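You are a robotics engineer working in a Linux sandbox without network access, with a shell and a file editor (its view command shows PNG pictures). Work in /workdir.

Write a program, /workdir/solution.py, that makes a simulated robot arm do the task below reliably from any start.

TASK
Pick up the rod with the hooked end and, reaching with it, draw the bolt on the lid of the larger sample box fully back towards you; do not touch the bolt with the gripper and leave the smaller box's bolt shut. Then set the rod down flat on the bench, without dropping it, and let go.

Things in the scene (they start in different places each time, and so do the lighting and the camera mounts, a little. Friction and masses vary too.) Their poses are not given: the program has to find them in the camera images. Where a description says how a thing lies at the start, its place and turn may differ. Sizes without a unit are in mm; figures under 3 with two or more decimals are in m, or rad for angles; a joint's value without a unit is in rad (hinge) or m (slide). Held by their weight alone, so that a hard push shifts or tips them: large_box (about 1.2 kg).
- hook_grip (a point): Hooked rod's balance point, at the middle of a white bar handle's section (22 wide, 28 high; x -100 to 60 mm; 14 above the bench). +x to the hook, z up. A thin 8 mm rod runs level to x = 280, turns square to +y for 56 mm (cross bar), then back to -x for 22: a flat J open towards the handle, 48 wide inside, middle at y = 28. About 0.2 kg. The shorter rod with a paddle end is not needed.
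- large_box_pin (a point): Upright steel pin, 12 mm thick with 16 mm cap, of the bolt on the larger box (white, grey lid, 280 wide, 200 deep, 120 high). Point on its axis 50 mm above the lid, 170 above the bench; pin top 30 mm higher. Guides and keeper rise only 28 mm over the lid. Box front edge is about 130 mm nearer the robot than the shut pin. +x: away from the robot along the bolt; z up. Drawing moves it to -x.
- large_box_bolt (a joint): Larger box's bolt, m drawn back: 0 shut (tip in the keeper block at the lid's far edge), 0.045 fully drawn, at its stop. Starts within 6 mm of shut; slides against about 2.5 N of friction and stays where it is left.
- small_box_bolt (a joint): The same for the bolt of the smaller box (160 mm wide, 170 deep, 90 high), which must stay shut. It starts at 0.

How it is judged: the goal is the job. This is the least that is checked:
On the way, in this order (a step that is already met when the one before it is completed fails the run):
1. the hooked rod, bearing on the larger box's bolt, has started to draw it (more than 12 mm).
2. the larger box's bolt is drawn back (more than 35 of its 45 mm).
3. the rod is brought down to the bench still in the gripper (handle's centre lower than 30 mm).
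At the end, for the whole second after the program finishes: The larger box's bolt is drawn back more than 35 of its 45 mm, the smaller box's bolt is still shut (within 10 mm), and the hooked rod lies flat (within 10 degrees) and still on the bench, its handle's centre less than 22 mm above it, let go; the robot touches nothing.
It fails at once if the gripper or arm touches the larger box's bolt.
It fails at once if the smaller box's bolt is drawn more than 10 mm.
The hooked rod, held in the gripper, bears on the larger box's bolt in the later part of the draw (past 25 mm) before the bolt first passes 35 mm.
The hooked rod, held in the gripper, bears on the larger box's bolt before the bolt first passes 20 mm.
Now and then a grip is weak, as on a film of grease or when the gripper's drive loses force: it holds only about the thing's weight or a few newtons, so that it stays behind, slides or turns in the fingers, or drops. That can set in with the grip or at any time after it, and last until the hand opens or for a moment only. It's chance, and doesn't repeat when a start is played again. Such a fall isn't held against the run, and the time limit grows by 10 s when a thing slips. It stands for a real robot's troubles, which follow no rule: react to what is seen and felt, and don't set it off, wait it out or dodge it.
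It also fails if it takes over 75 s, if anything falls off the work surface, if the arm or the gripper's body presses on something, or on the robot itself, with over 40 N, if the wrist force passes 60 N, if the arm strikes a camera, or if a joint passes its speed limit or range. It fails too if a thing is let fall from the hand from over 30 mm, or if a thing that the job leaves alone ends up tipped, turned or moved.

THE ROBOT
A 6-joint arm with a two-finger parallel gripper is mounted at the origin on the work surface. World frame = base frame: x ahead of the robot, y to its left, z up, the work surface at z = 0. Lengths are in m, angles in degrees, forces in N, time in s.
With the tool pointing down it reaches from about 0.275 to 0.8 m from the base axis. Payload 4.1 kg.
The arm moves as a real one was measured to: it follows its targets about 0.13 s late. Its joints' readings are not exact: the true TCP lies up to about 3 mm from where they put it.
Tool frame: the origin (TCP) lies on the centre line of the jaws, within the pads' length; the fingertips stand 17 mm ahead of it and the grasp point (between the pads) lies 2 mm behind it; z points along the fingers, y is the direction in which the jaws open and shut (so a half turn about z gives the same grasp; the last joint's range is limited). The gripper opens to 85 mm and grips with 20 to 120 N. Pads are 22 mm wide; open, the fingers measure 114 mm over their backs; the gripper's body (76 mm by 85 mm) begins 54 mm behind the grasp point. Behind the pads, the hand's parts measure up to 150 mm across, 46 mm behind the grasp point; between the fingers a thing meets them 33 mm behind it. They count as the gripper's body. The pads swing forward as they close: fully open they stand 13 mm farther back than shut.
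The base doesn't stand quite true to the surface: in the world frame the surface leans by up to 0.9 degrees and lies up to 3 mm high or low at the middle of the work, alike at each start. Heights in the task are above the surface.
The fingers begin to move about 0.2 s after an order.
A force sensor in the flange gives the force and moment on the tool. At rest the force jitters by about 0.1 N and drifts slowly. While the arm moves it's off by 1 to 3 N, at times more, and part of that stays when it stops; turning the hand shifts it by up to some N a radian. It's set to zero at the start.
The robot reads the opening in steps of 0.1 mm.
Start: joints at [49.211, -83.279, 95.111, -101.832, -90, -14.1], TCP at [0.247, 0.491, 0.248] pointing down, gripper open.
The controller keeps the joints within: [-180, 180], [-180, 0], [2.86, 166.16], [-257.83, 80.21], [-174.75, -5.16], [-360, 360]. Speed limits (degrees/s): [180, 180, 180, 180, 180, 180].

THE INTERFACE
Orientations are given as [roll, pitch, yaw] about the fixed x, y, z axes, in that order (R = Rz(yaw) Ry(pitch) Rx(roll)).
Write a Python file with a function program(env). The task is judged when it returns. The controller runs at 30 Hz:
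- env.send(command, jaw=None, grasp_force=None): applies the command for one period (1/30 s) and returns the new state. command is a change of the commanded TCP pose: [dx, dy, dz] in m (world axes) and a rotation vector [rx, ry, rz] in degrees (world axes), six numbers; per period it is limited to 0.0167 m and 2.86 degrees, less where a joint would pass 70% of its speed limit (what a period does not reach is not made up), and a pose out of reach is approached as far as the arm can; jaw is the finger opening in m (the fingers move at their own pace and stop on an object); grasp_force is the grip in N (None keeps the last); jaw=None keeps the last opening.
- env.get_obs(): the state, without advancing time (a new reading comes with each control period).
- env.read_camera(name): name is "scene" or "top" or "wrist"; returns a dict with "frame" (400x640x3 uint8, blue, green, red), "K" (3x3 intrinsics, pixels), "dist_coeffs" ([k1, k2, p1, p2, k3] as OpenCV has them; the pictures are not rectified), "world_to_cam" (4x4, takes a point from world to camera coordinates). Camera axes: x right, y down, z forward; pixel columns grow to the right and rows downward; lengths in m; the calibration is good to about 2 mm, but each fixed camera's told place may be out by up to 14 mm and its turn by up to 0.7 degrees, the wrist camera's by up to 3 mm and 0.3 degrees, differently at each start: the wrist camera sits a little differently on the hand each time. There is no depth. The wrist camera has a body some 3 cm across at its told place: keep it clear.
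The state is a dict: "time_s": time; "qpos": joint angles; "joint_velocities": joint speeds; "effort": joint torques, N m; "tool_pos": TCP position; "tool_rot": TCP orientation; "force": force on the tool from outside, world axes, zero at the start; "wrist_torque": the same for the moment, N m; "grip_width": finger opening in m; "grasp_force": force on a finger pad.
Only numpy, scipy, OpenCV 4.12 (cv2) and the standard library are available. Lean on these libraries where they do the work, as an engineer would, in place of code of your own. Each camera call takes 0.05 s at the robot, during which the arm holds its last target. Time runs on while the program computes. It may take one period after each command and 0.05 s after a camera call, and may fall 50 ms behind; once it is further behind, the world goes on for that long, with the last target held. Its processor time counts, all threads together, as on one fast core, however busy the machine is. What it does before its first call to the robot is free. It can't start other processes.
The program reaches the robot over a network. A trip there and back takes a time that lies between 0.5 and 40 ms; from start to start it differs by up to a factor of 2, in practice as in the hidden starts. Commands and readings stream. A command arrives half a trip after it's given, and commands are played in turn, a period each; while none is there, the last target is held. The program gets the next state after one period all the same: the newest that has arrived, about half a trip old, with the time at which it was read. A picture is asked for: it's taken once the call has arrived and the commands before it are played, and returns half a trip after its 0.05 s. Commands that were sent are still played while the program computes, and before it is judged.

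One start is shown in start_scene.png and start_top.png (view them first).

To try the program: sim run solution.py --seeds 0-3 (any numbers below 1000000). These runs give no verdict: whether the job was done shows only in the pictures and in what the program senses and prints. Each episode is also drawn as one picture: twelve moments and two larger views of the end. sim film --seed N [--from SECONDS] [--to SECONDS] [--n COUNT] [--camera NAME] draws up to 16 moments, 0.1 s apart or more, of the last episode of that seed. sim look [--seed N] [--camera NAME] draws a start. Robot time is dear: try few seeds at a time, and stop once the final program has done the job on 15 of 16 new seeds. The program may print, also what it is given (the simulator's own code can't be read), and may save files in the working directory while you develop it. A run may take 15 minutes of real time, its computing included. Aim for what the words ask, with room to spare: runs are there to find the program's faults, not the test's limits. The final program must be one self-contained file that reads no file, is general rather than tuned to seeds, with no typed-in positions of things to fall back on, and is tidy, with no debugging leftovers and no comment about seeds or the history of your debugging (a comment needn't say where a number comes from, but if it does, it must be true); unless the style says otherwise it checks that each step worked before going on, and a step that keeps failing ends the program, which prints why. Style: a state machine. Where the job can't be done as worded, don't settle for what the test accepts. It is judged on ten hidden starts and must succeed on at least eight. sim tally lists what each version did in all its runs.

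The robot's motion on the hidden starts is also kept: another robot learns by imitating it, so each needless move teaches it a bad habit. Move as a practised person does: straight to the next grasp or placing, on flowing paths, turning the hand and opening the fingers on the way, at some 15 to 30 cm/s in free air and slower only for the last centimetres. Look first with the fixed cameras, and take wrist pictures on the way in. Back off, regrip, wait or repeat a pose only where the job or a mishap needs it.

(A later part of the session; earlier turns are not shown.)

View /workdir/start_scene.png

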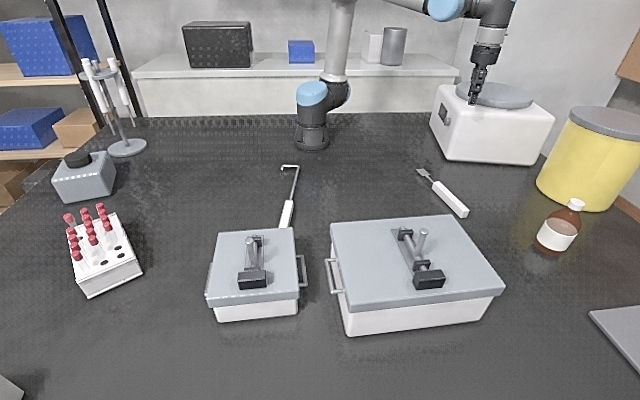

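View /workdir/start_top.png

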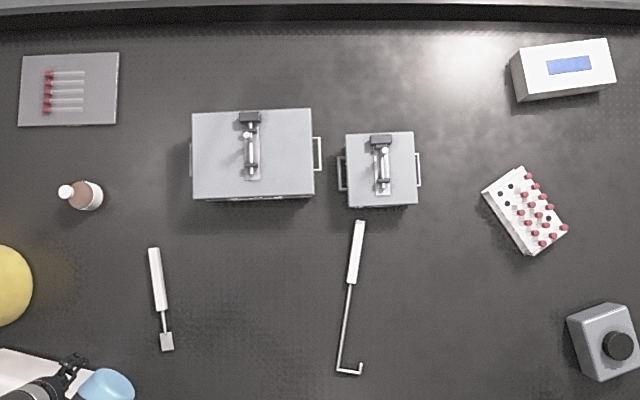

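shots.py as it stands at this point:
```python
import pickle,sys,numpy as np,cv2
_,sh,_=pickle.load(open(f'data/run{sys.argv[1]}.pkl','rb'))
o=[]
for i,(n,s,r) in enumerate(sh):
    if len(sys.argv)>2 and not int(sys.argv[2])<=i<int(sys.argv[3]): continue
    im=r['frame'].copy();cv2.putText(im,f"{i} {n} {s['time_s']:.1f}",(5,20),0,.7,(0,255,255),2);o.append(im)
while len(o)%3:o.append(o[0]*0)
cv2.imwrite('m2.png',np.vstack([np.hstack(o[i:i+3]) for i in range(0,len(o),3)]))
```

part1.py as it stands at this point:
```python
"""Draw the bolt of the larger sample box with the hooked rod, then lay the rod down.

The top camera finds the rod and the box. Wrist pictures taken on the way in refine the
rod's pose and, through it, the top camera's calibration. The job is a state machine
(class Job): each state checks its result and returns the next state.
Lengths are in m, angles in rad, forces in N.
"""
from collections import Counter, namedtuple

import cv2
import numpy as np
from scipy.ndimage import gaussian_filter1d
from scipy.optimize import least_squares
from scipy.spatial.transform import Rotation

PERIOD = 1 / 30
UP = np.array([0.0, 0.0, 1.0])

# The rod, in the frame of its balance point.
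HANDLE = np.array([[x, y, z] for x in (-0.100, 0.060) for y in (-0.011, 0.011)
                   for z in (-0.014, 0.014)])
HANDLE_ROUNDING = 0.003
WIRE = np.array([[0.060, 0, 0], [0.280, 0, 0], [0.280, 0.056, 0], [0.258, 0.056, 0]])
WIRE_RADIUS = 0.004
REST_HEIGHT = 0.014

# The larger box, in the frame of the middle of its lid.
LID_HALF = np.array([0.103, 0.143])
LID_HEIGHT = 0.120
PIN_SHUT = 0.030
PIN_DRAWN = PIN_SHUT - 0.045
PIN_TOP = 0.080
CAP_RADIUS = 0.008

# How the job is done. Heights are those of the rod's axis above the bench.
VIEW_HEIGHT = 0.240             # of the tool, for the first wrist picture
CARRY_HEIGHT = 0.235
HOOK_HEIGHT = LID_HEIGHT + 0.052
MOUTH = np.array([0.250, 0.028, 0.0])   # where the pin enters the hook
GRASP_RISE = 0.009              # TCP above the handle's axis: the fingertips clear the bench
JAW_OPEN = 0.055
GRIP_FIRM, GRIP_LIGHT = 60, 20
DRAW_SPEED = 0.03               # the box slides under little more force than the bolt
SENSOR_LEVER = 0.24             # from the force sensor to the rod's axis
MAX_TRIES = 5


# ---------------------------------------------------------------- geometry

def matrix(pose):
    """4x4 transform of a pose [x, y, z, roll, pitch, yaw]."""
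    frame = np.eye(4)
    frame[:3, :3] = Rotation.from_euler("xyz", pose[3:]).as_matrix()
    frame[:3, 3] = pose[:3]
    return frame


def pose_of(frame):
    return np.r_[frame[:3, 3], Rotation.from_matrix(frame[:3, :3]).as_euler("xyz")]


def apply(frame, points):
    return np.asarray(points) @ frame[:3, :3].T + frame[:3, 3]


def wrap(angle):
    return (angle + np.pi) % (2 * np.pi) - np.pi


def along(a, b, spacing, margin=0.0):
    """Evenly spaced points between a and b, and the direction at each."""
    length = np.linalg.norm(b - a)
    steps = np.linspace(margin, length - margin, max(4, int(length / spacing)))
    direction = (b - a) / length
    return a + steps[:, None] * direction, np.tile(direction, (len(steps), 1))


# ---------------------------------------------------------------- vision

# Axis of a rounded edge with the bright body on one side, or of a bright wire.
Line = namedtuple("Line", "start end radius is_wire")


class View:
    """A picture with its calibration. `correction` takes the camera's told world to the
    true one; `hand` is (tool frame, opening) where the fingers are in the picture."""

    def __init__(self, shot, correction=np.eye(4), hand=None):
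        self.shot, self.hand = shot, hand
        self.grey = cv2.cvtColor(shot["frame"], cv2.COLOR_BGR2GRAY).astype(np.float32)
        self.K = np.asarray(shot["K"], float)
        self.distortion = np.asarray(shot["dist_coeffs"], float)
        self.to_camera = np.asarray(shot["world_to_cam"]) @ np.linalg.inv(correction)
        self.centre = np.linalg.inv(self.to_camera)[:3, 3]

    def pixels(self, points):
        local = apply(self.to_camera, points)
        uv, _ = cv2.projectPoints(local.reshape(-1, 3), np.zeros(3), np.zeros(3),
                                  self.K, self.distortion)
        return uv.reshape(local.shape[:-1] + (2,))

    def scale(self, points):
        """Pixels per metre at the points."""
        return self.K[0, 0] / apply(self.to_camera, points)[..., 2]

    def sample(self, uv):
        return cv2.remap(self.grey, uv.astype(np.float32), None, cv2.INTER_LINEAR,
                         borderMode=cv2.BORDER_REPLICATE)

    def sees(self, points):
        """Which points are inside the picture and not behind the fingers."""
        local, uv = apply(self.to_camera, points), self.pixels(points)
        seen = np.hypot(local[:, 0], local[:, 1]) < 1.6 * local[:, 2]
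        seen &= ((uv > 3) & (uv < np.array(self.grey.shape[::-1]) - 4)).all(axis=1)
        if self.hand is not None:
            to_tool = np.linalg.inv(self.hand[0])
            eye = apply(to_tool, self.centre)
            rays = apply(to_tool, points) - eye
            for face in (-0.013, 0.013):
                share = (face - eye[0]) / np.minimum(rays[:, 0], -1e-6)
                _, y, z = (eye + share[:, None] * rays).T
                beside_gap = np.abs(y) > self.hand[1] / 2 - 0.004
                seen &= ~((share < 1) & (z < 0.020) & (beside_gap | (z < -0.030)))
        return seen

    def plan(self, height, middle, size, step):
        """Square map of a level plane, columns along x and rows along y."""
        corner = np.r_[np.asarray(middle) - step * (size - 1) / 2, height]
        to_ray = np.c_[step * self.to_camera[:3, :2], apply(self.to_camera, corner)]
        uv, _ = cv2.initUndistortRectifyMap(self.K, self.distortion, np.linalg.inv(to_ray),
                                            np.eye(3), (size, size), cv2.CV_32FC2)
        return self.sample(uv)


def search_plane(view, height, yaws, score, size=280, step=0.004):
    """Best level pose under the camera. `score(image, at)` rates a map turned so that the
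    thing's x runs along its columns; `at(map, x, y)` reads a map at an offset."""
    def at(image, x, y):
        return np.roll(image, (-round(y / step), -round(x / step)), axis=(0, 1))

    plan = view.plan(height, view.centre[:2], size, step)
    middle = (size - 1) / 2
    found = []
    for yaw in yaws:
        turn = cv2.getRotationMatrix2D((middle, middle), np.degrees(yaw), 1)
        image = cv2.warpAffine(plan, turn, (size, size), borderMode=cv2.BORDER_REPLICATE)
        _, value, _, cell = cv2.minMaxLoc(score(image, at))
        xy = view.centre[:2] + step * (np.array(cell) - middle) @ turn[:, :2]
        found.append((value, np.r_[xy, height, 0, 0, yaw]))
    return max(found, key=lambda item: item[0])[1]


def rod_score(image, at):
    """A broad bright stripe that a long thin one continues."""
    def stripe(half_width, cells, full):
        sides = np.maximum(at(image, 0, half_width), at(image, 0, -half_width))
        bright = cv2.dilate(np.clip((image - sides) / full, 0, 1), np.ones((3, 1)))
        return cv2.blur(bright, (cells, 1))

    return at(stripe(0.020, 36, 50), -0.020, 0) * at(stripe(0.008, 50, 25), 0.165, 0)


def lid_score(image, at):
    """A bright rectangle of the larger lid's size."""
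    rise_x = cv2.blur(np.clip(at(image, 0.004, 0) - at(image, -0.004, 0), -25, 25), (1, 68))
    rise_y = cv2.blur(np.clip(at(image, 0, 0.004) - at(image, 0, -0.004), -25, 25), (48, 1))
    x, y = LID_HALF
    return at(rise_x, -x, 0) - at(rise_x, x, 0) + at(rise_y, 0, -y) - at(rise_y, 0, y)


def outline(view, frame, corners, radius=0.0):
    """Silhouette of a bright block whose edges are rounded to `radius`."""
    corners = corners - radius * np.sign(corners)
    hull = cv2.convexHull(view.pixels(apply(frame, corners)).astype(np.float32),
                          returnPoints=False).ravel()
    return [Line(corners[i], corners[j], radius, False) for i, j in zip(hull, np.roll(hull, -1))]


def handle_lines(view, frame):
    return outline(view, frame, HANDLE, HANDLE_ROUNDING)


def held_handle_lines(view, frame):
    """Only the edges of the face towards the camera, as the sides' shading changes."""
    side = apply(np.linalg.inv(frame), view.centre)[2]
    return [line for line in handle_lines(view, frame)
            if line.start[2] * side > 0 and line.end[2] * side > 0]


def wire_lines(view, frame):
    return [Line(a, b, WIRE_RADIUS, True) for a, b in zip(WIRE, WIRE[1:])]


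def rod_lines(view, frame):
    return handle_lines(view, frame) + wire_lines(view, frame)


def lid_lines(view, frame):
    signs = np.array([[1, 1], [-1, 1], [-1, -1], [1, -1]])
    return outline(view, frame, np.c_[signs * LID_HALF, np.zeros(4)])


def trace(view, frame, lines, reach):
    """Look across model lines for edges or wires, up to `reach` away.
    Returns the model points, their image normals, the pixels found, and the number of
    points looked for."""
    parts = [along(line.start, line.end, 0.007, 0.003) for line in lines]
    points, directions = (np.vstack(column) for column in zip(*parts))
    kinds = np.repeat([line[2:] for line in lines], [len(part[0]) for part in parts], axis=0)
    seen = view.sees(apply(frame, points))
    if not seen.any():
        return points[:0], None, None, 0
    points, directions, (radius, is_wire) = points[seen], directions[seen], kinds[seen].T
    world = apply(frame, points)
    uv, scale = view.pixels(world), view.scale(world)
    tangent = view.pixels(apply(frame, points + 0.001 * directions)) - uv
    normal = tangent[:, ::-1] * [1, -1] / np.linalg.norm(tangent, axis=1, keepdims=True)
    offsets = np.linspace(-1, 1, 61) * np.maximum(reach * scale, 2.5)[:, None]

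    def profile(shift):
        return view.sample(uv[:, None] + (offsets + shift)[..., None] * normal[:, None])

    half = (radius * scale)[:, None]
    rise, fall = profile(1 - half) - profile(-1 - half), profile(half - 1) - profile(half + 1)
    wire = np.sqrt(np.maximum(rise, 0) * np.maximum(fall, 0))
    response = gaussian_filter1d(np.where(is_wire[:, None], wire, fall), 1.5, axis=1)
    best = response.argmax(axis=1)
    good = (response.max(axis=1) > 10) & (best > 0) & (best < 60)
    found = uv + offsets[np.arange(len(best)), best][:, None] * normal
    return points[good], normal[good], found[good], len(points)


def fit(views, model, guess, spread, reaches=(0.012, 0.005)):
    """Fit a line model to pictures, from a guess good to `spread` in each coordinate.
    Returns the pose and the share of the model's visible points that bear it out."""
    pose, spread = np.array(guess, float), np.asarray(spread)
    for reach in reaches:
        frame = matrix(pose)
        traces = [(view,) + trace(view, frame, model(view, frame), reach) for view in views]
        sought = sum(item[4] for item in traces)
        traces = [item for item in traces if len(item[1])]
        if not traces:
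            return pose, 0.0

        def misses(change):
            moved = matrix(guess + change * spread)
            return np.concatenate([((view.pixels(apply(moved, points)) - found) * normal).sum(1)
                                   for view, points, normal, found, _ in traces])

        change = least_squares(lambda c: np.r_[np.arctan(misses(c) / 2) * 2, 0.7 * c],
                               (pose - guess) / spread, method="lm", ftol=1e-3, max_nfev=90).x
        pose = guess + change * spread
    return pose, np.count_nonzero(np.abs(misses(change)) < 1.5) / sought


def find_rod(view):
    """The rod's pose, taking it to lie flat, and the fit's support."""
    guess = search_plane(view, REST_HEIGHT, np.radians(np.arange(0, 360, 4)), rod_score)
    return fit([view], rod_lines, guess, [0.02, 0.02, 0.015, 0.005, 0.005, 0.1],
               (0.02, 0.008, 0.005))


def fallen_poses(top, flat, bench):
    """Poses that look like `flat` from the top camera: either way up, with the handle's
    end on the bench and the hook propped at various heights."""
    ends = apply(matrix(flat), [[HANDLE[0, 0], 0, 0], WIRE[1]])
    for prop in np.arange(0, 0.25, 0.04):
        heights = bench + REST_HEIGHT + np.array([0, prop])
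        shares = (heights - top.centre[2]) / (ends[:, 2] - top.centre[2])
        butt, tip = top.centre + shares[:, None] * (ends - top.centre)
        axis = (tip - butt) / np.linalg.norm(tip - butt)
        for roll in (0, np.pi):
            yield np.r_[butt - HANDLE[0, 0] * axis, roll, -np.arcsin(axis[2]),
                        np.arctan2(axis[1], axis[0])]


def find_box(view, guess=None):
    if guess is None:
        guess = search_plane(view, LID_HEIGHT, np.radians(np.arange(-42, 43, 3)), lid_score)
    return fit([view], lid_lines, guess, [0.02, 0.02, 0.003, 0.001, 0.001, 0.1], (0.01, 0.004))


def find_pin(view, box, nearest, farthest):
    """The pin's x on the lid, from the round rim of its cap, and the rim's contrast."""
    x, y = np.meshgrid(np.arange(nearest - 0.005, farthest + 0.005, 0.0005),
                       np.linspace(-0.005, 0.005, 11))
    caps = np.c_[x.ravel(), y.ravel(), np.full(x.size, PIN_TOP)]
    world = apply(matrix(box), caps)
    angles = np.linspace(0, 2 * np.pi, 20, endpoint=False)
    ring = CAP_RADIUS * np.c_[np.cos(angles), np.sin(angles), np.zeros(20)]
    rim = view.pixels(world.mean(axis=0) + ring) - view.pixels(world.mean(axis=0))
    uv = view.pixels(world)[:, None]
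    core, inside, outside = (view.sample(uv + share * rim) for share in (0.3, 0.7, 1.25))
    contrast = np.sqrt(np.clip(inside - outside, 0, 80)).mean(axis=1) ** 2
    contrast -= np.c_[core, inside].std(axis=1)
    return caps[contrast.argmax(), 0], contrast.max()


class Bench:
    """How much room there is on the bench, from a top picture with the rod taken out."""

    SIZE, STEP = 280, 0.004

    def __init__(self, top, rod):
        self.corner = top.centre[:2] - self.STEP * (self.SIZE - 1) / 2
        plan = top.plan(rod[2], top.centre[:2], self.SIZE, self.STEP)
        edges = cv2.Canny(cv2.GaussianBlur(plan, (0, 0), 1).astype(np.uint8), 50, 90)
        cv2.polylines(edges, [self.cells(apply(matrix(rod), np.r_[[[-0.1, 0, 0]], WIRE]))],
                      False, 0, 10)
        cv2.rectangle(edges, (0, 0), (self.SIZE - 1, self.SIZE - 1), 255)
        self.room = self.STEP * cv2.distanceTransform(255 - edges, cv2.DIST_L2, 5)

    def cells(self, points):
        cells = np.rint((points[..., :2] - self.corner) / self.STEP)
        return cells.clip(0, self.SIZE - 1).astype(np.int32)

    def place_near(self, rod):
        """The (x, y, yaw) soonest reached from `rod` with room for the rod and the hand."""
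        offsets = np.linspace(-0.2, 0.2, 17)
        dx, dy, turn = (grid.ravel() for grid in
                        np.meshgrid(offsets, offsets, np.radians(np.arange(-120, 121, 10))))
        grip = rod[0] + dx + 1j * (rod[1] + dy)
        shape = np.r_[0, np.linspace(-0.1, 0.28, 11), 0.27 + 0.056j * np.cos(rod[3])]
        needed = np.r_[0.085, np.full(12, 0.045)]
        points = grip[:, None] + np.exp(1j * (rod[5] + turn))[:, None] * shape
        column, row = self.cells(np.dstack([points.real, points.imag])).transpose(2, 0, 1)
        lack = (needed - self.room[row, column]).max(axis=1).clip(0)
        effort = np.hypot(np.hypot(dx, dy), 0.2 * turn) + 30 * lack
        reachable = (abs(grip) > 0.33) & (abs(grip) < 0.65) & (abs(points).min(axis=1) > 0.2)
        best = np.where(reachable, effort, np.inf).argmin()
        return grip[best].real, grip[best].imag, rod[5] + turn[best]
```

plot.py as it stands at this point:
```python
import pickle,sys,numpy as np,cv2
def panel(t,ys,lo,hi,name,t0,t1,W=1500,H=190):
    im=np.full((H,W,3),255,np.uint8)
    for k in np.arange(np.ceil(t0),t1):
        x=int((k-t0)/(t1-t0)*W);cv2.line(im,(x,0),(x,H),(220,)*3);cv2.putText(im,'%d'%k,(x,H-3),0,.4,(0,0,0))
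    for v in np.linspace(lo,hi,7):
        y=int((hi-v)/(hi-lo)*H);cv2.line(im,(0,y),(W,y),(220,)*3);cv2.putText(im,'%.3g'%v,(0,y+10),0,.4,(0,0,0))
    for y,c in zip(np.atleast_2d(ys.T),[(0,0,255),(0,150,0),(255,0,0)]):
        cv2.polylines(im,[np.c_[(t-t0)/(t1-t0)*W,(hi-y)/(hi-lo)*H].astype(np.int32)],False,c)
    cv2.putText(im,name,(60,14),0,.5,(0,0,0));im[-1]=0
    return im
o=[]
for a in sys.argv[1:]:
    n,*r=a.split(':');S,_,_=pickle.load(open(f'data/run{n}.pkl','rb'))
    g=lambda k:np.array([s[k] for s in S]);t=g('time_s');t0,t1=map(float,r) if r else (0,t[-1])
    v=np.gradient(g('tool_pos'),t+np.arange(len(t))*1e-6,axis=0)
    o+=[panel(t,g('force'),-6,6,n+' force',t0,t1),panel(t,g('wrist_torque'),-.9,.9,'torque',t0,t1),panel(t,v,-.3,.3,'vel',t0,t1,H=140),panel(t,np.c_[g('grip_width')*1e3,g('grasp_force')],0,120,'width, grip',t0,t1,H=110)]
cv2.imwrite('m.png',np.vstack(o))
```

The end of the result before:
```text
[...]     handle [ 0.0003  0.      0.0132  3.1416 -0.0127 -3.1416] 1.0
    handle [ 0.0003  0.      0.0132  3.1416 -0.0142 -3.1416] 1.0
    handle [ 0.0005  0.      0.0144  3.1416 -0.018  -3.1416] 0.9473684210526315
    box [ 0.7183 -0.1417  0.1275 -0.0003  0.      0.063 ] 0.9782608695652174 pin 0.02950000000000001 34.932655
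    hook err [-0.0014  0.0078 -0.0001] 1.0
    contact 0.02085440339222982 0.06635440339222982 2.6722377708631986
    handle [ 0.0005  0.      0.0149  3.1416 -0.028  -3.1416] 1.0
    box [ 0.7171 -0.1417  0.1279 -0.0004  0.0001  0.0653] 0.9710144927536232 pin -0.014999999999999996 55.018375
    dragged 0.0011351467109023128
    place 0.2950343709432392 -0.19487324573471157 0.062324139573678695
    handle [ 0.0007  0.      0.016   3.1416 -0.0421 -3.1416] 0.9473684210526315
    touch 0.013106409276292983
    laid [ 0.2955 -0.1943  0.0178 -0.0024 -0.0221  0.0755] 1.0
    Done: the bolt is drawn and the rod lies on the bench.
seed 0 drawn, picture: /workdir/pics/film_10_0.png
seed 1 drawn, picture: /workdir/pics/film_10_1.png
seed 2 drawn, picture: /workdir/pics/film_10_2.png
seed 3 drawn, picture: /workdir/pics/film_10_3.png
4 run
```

```bash
cd /workdir; python3 plot.py 2 3; python3 shots.py 2 2 20
```

View /workdir/m.png

View /workdir/m2.png

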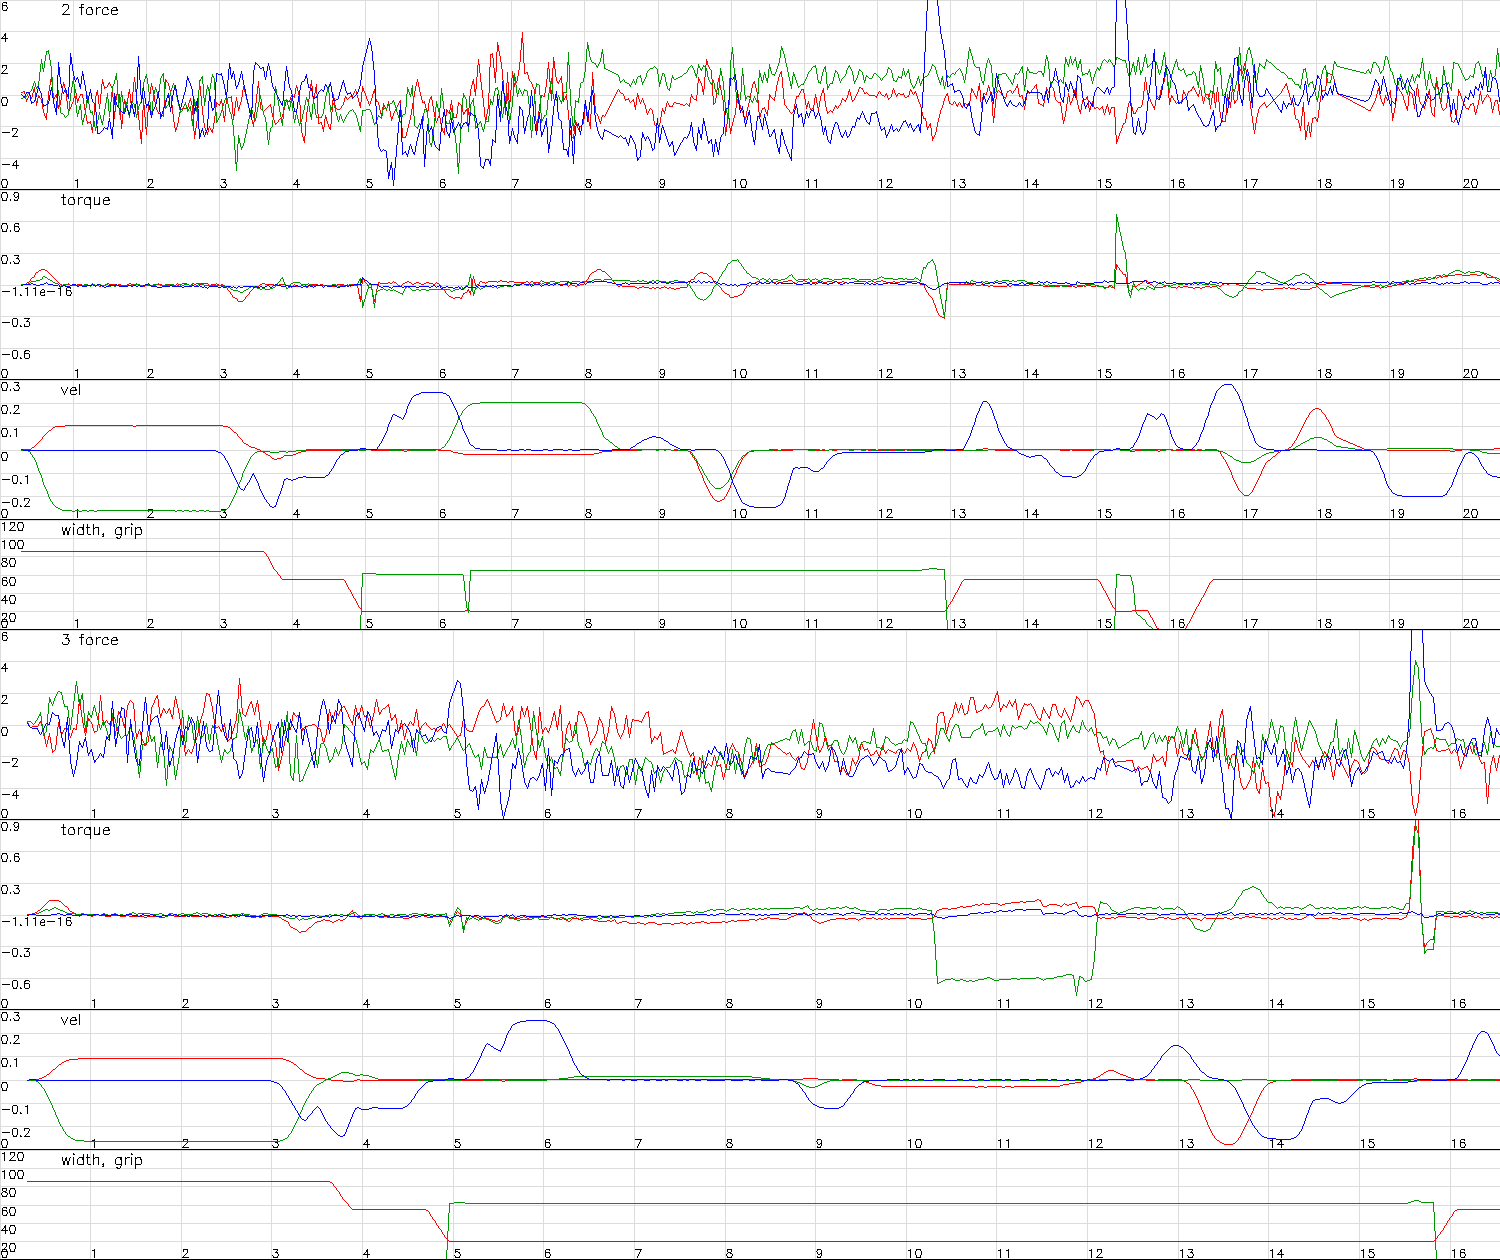

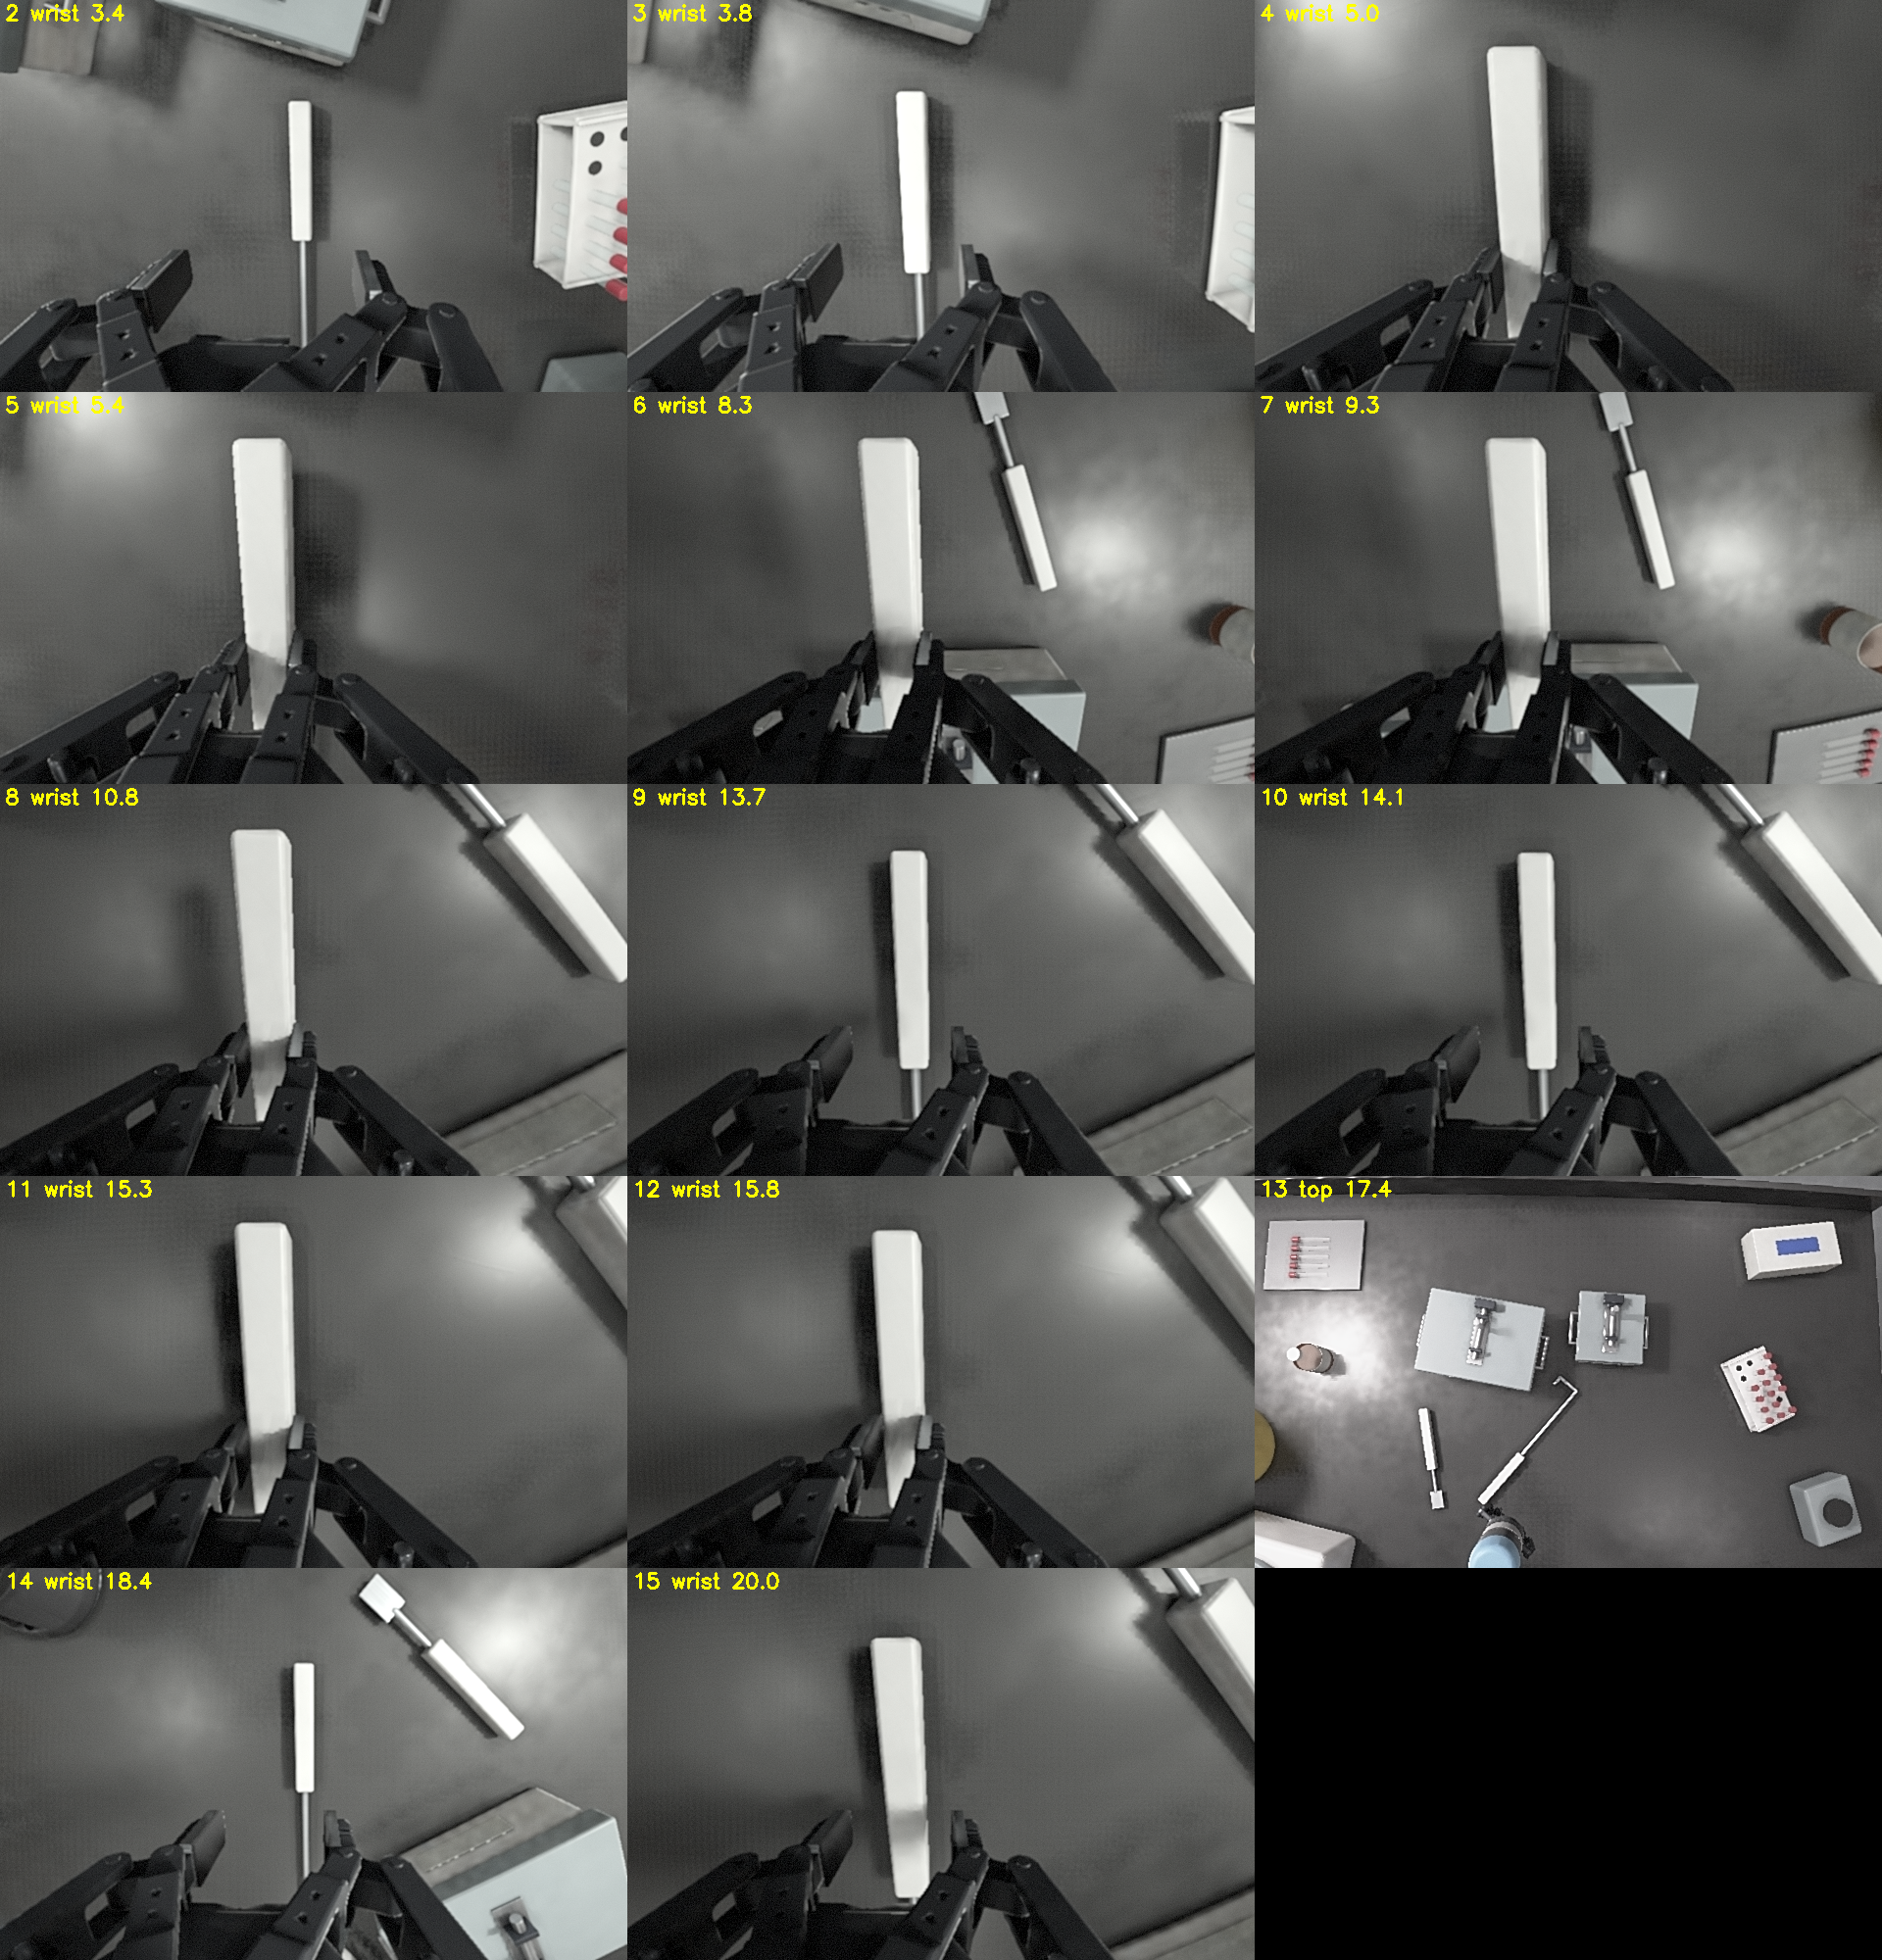

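```bash
cd /workdir; cat > t3.py <<'E'
import pickle,sys
import numpy as np
src=open('part1.py').read()
np.set_printoptions(precision=1,suppress=True,linewidth=200)
A={};exec(src,A)
B={};exec(src.replace("return view.sample(uv[:, None] + (offsets + shift)[..., None] * normal[:, None])","return 150*np.log(10+view.sample(uv[:, None] + (offsets + shift)[..., None] * normal[:, None]))"),B)
for n in '0123':
    S,sh,_=pickle.load(open(f'data/run{n}.pkl','rb'))
    M=lambda s:A['matrix'](np.r_[s['tool_pos'],np.radians(s['tool_rot'])])
    mount=np.linalg.inv(sh[0][2]['world_to_cam']@M(sh[0][1]))
    for nm,G in (('lin',A),('log',B)):
      for model,sy in (('held_handle_lines',1e-5),('handle_lines',.003)):
        o=[]
        for c,s,r in sh:
            if c=='wrist' and .018<s['grip_width']<.024 and s['grasp_force']>30:
                v=G['View'](r,mount@r['world_to_cam'],(np.eye(4),s['grip_width']))
                p,q=G['fit']([v],G[model],np.array([0,0,.009,np.pi,0,np.pi]),[.03,sy,.02,1e-4,.3,sy*5],(.012,.004,.002))
                o.append([p[1]*1e3,p[2]*1e3,np.degrees(p[4]),q*10])
        print(n,nm,model[:4],*np.array(o).T)
S,sh,_=pickle.load(open(f'data/run2.pkl','rb'))
import cv2
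cv2.imwrite('m.png',np.hstack([cv2.resize(sh[i][2]['frame'][35:270,225:315],None,fx=4,fy=4,interpolation=cv2.INTER_NEAREST) for i in (4,5,6,7,8)]))
E
python3 t3.py
```

View /workdir/m.png

```text
0 lin held [0. 0. 0. 0. 0.] [16.8 16.9 18.6 18.7 17.4] [-0.5 -0.7 -1.4 -1.4 -0.6] [10. 10. 10. 10. 10.]
0 lin hand [-3.3 -3.2  2.6  2.5  2.4] [30.1 29.7  9.6  9.3  8.9] [-8.6 -8.5 -0.4 -0.1 -0.3] [ 9.2  8.9 10.   9.7 10. ]
0 log held [0. 0. 0. 0. 0.] [16.3 16.1 17.4 17.2 16.4] [-0.6 -0.4 -0.8 -0.6 -0.3] [10. 10. 10. 10. 10.]
0 log hand [2.4 2.6 3.  3.1 2.8] [7.6 6.6 6.6 5.9 6.3] [-0.1  0.1  0.7  1.   0.6] [10. 10. 10. 10. 10.]
1 lin held [-0. -0. -0. -0. -0.] [7.2 7.2 8.4 7.9 7.6] [-0.6 -0.6 -1.3 -1.  -0.8] [10. 10. 10. 10. 10.]
1 lin hand [-5.9 -0.5 -0.3 -0.3 -0.3] [26.9  8.7  9.4  8.9  7.9] [ 2.6  0.3 -0.4  0.2  0.9] [ 8.1 10.  10.  10.  10. ]
1 log held [-0. -0. -0. -0. -0.] [6.3 6.2 7.7 7.4 6.4] [-0.1  0.1 -1.  -0.7  0. ] [10. 10. 10. 10. 10.]
1 log hand [-0.4 -0.3  0.1 -0.1 -0.1] [7.5 7.4 7.2 7.9 7. ] [0.7 0.6 0.5 0.7 0.9] [10. 10. 10. 10. 10.]
2 lin held [0. 0. 0. 0. 0. 0.] [13.7 13.9 18.3 19.  18.7 17. ] [ 0.5  0.5 -3.2 -3.8 -3.8  0.4] [10.  10.   7.2  7.9  8.9  9.4]
2 lin hand [2.4 2.5 2.2 1.9 2.1 2. ] [ 4.5  4.3  9.8 12.2 11.5  9.3] [ 2.   2.2 -0.9 -0.7 -2.1  1.3] [9.4 9.4 8.9 8.9 8.8 9.7]
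2 log held [0. 0. 0. 0. 0. 0.] [12.7 13.4 16.4 16.2 17.7 15.8] [ 0.9  0.4 -2.4 -2.5 -3.5  0.6] [10.  10.  10.   9.4 10.   9.4]
2 log hand [2.7 3.  2.5 2.5 2.5 2.4] [3.  2.4 7.5 8.1 8.9 5.8] [ 2.1  1.9 -1.8 -2.2 -2.7  2.3] [10.  10.  10.   9.7 10.   9.4]
3 lin held [0. 0. 0. 0. 0.] [13.2 13.3 14.6 15.2 15.5] [-0.6 -0.9 -1.2 -1.8 -1.9] [10.  10.   9.5  9.5 10. ]
3 lin hand [1.7 1.9 1.9 2.  1.8] [7.2 6.7 8.2 7.9 8.6] [ 0.5  0.2  0.2  0.3 -0.1] [10. 10. 10. 10. 10.]
3 log held [0. 0. 0. 0. 0.] [12.4 12.7 14.7 15.2 15.2] [-0.3 -0.8 -1.6 -2.  -2. ] [10.  10.  10.   9.5 10. ]
3 log hand [2.  2.2 2.3 2.2 2.2] [5.6 4.8 5.5 5.8 6.5] [0.8 0.7 1.3 0.9 0.3] [10.  10.   9.7  9.7  9.7]
```

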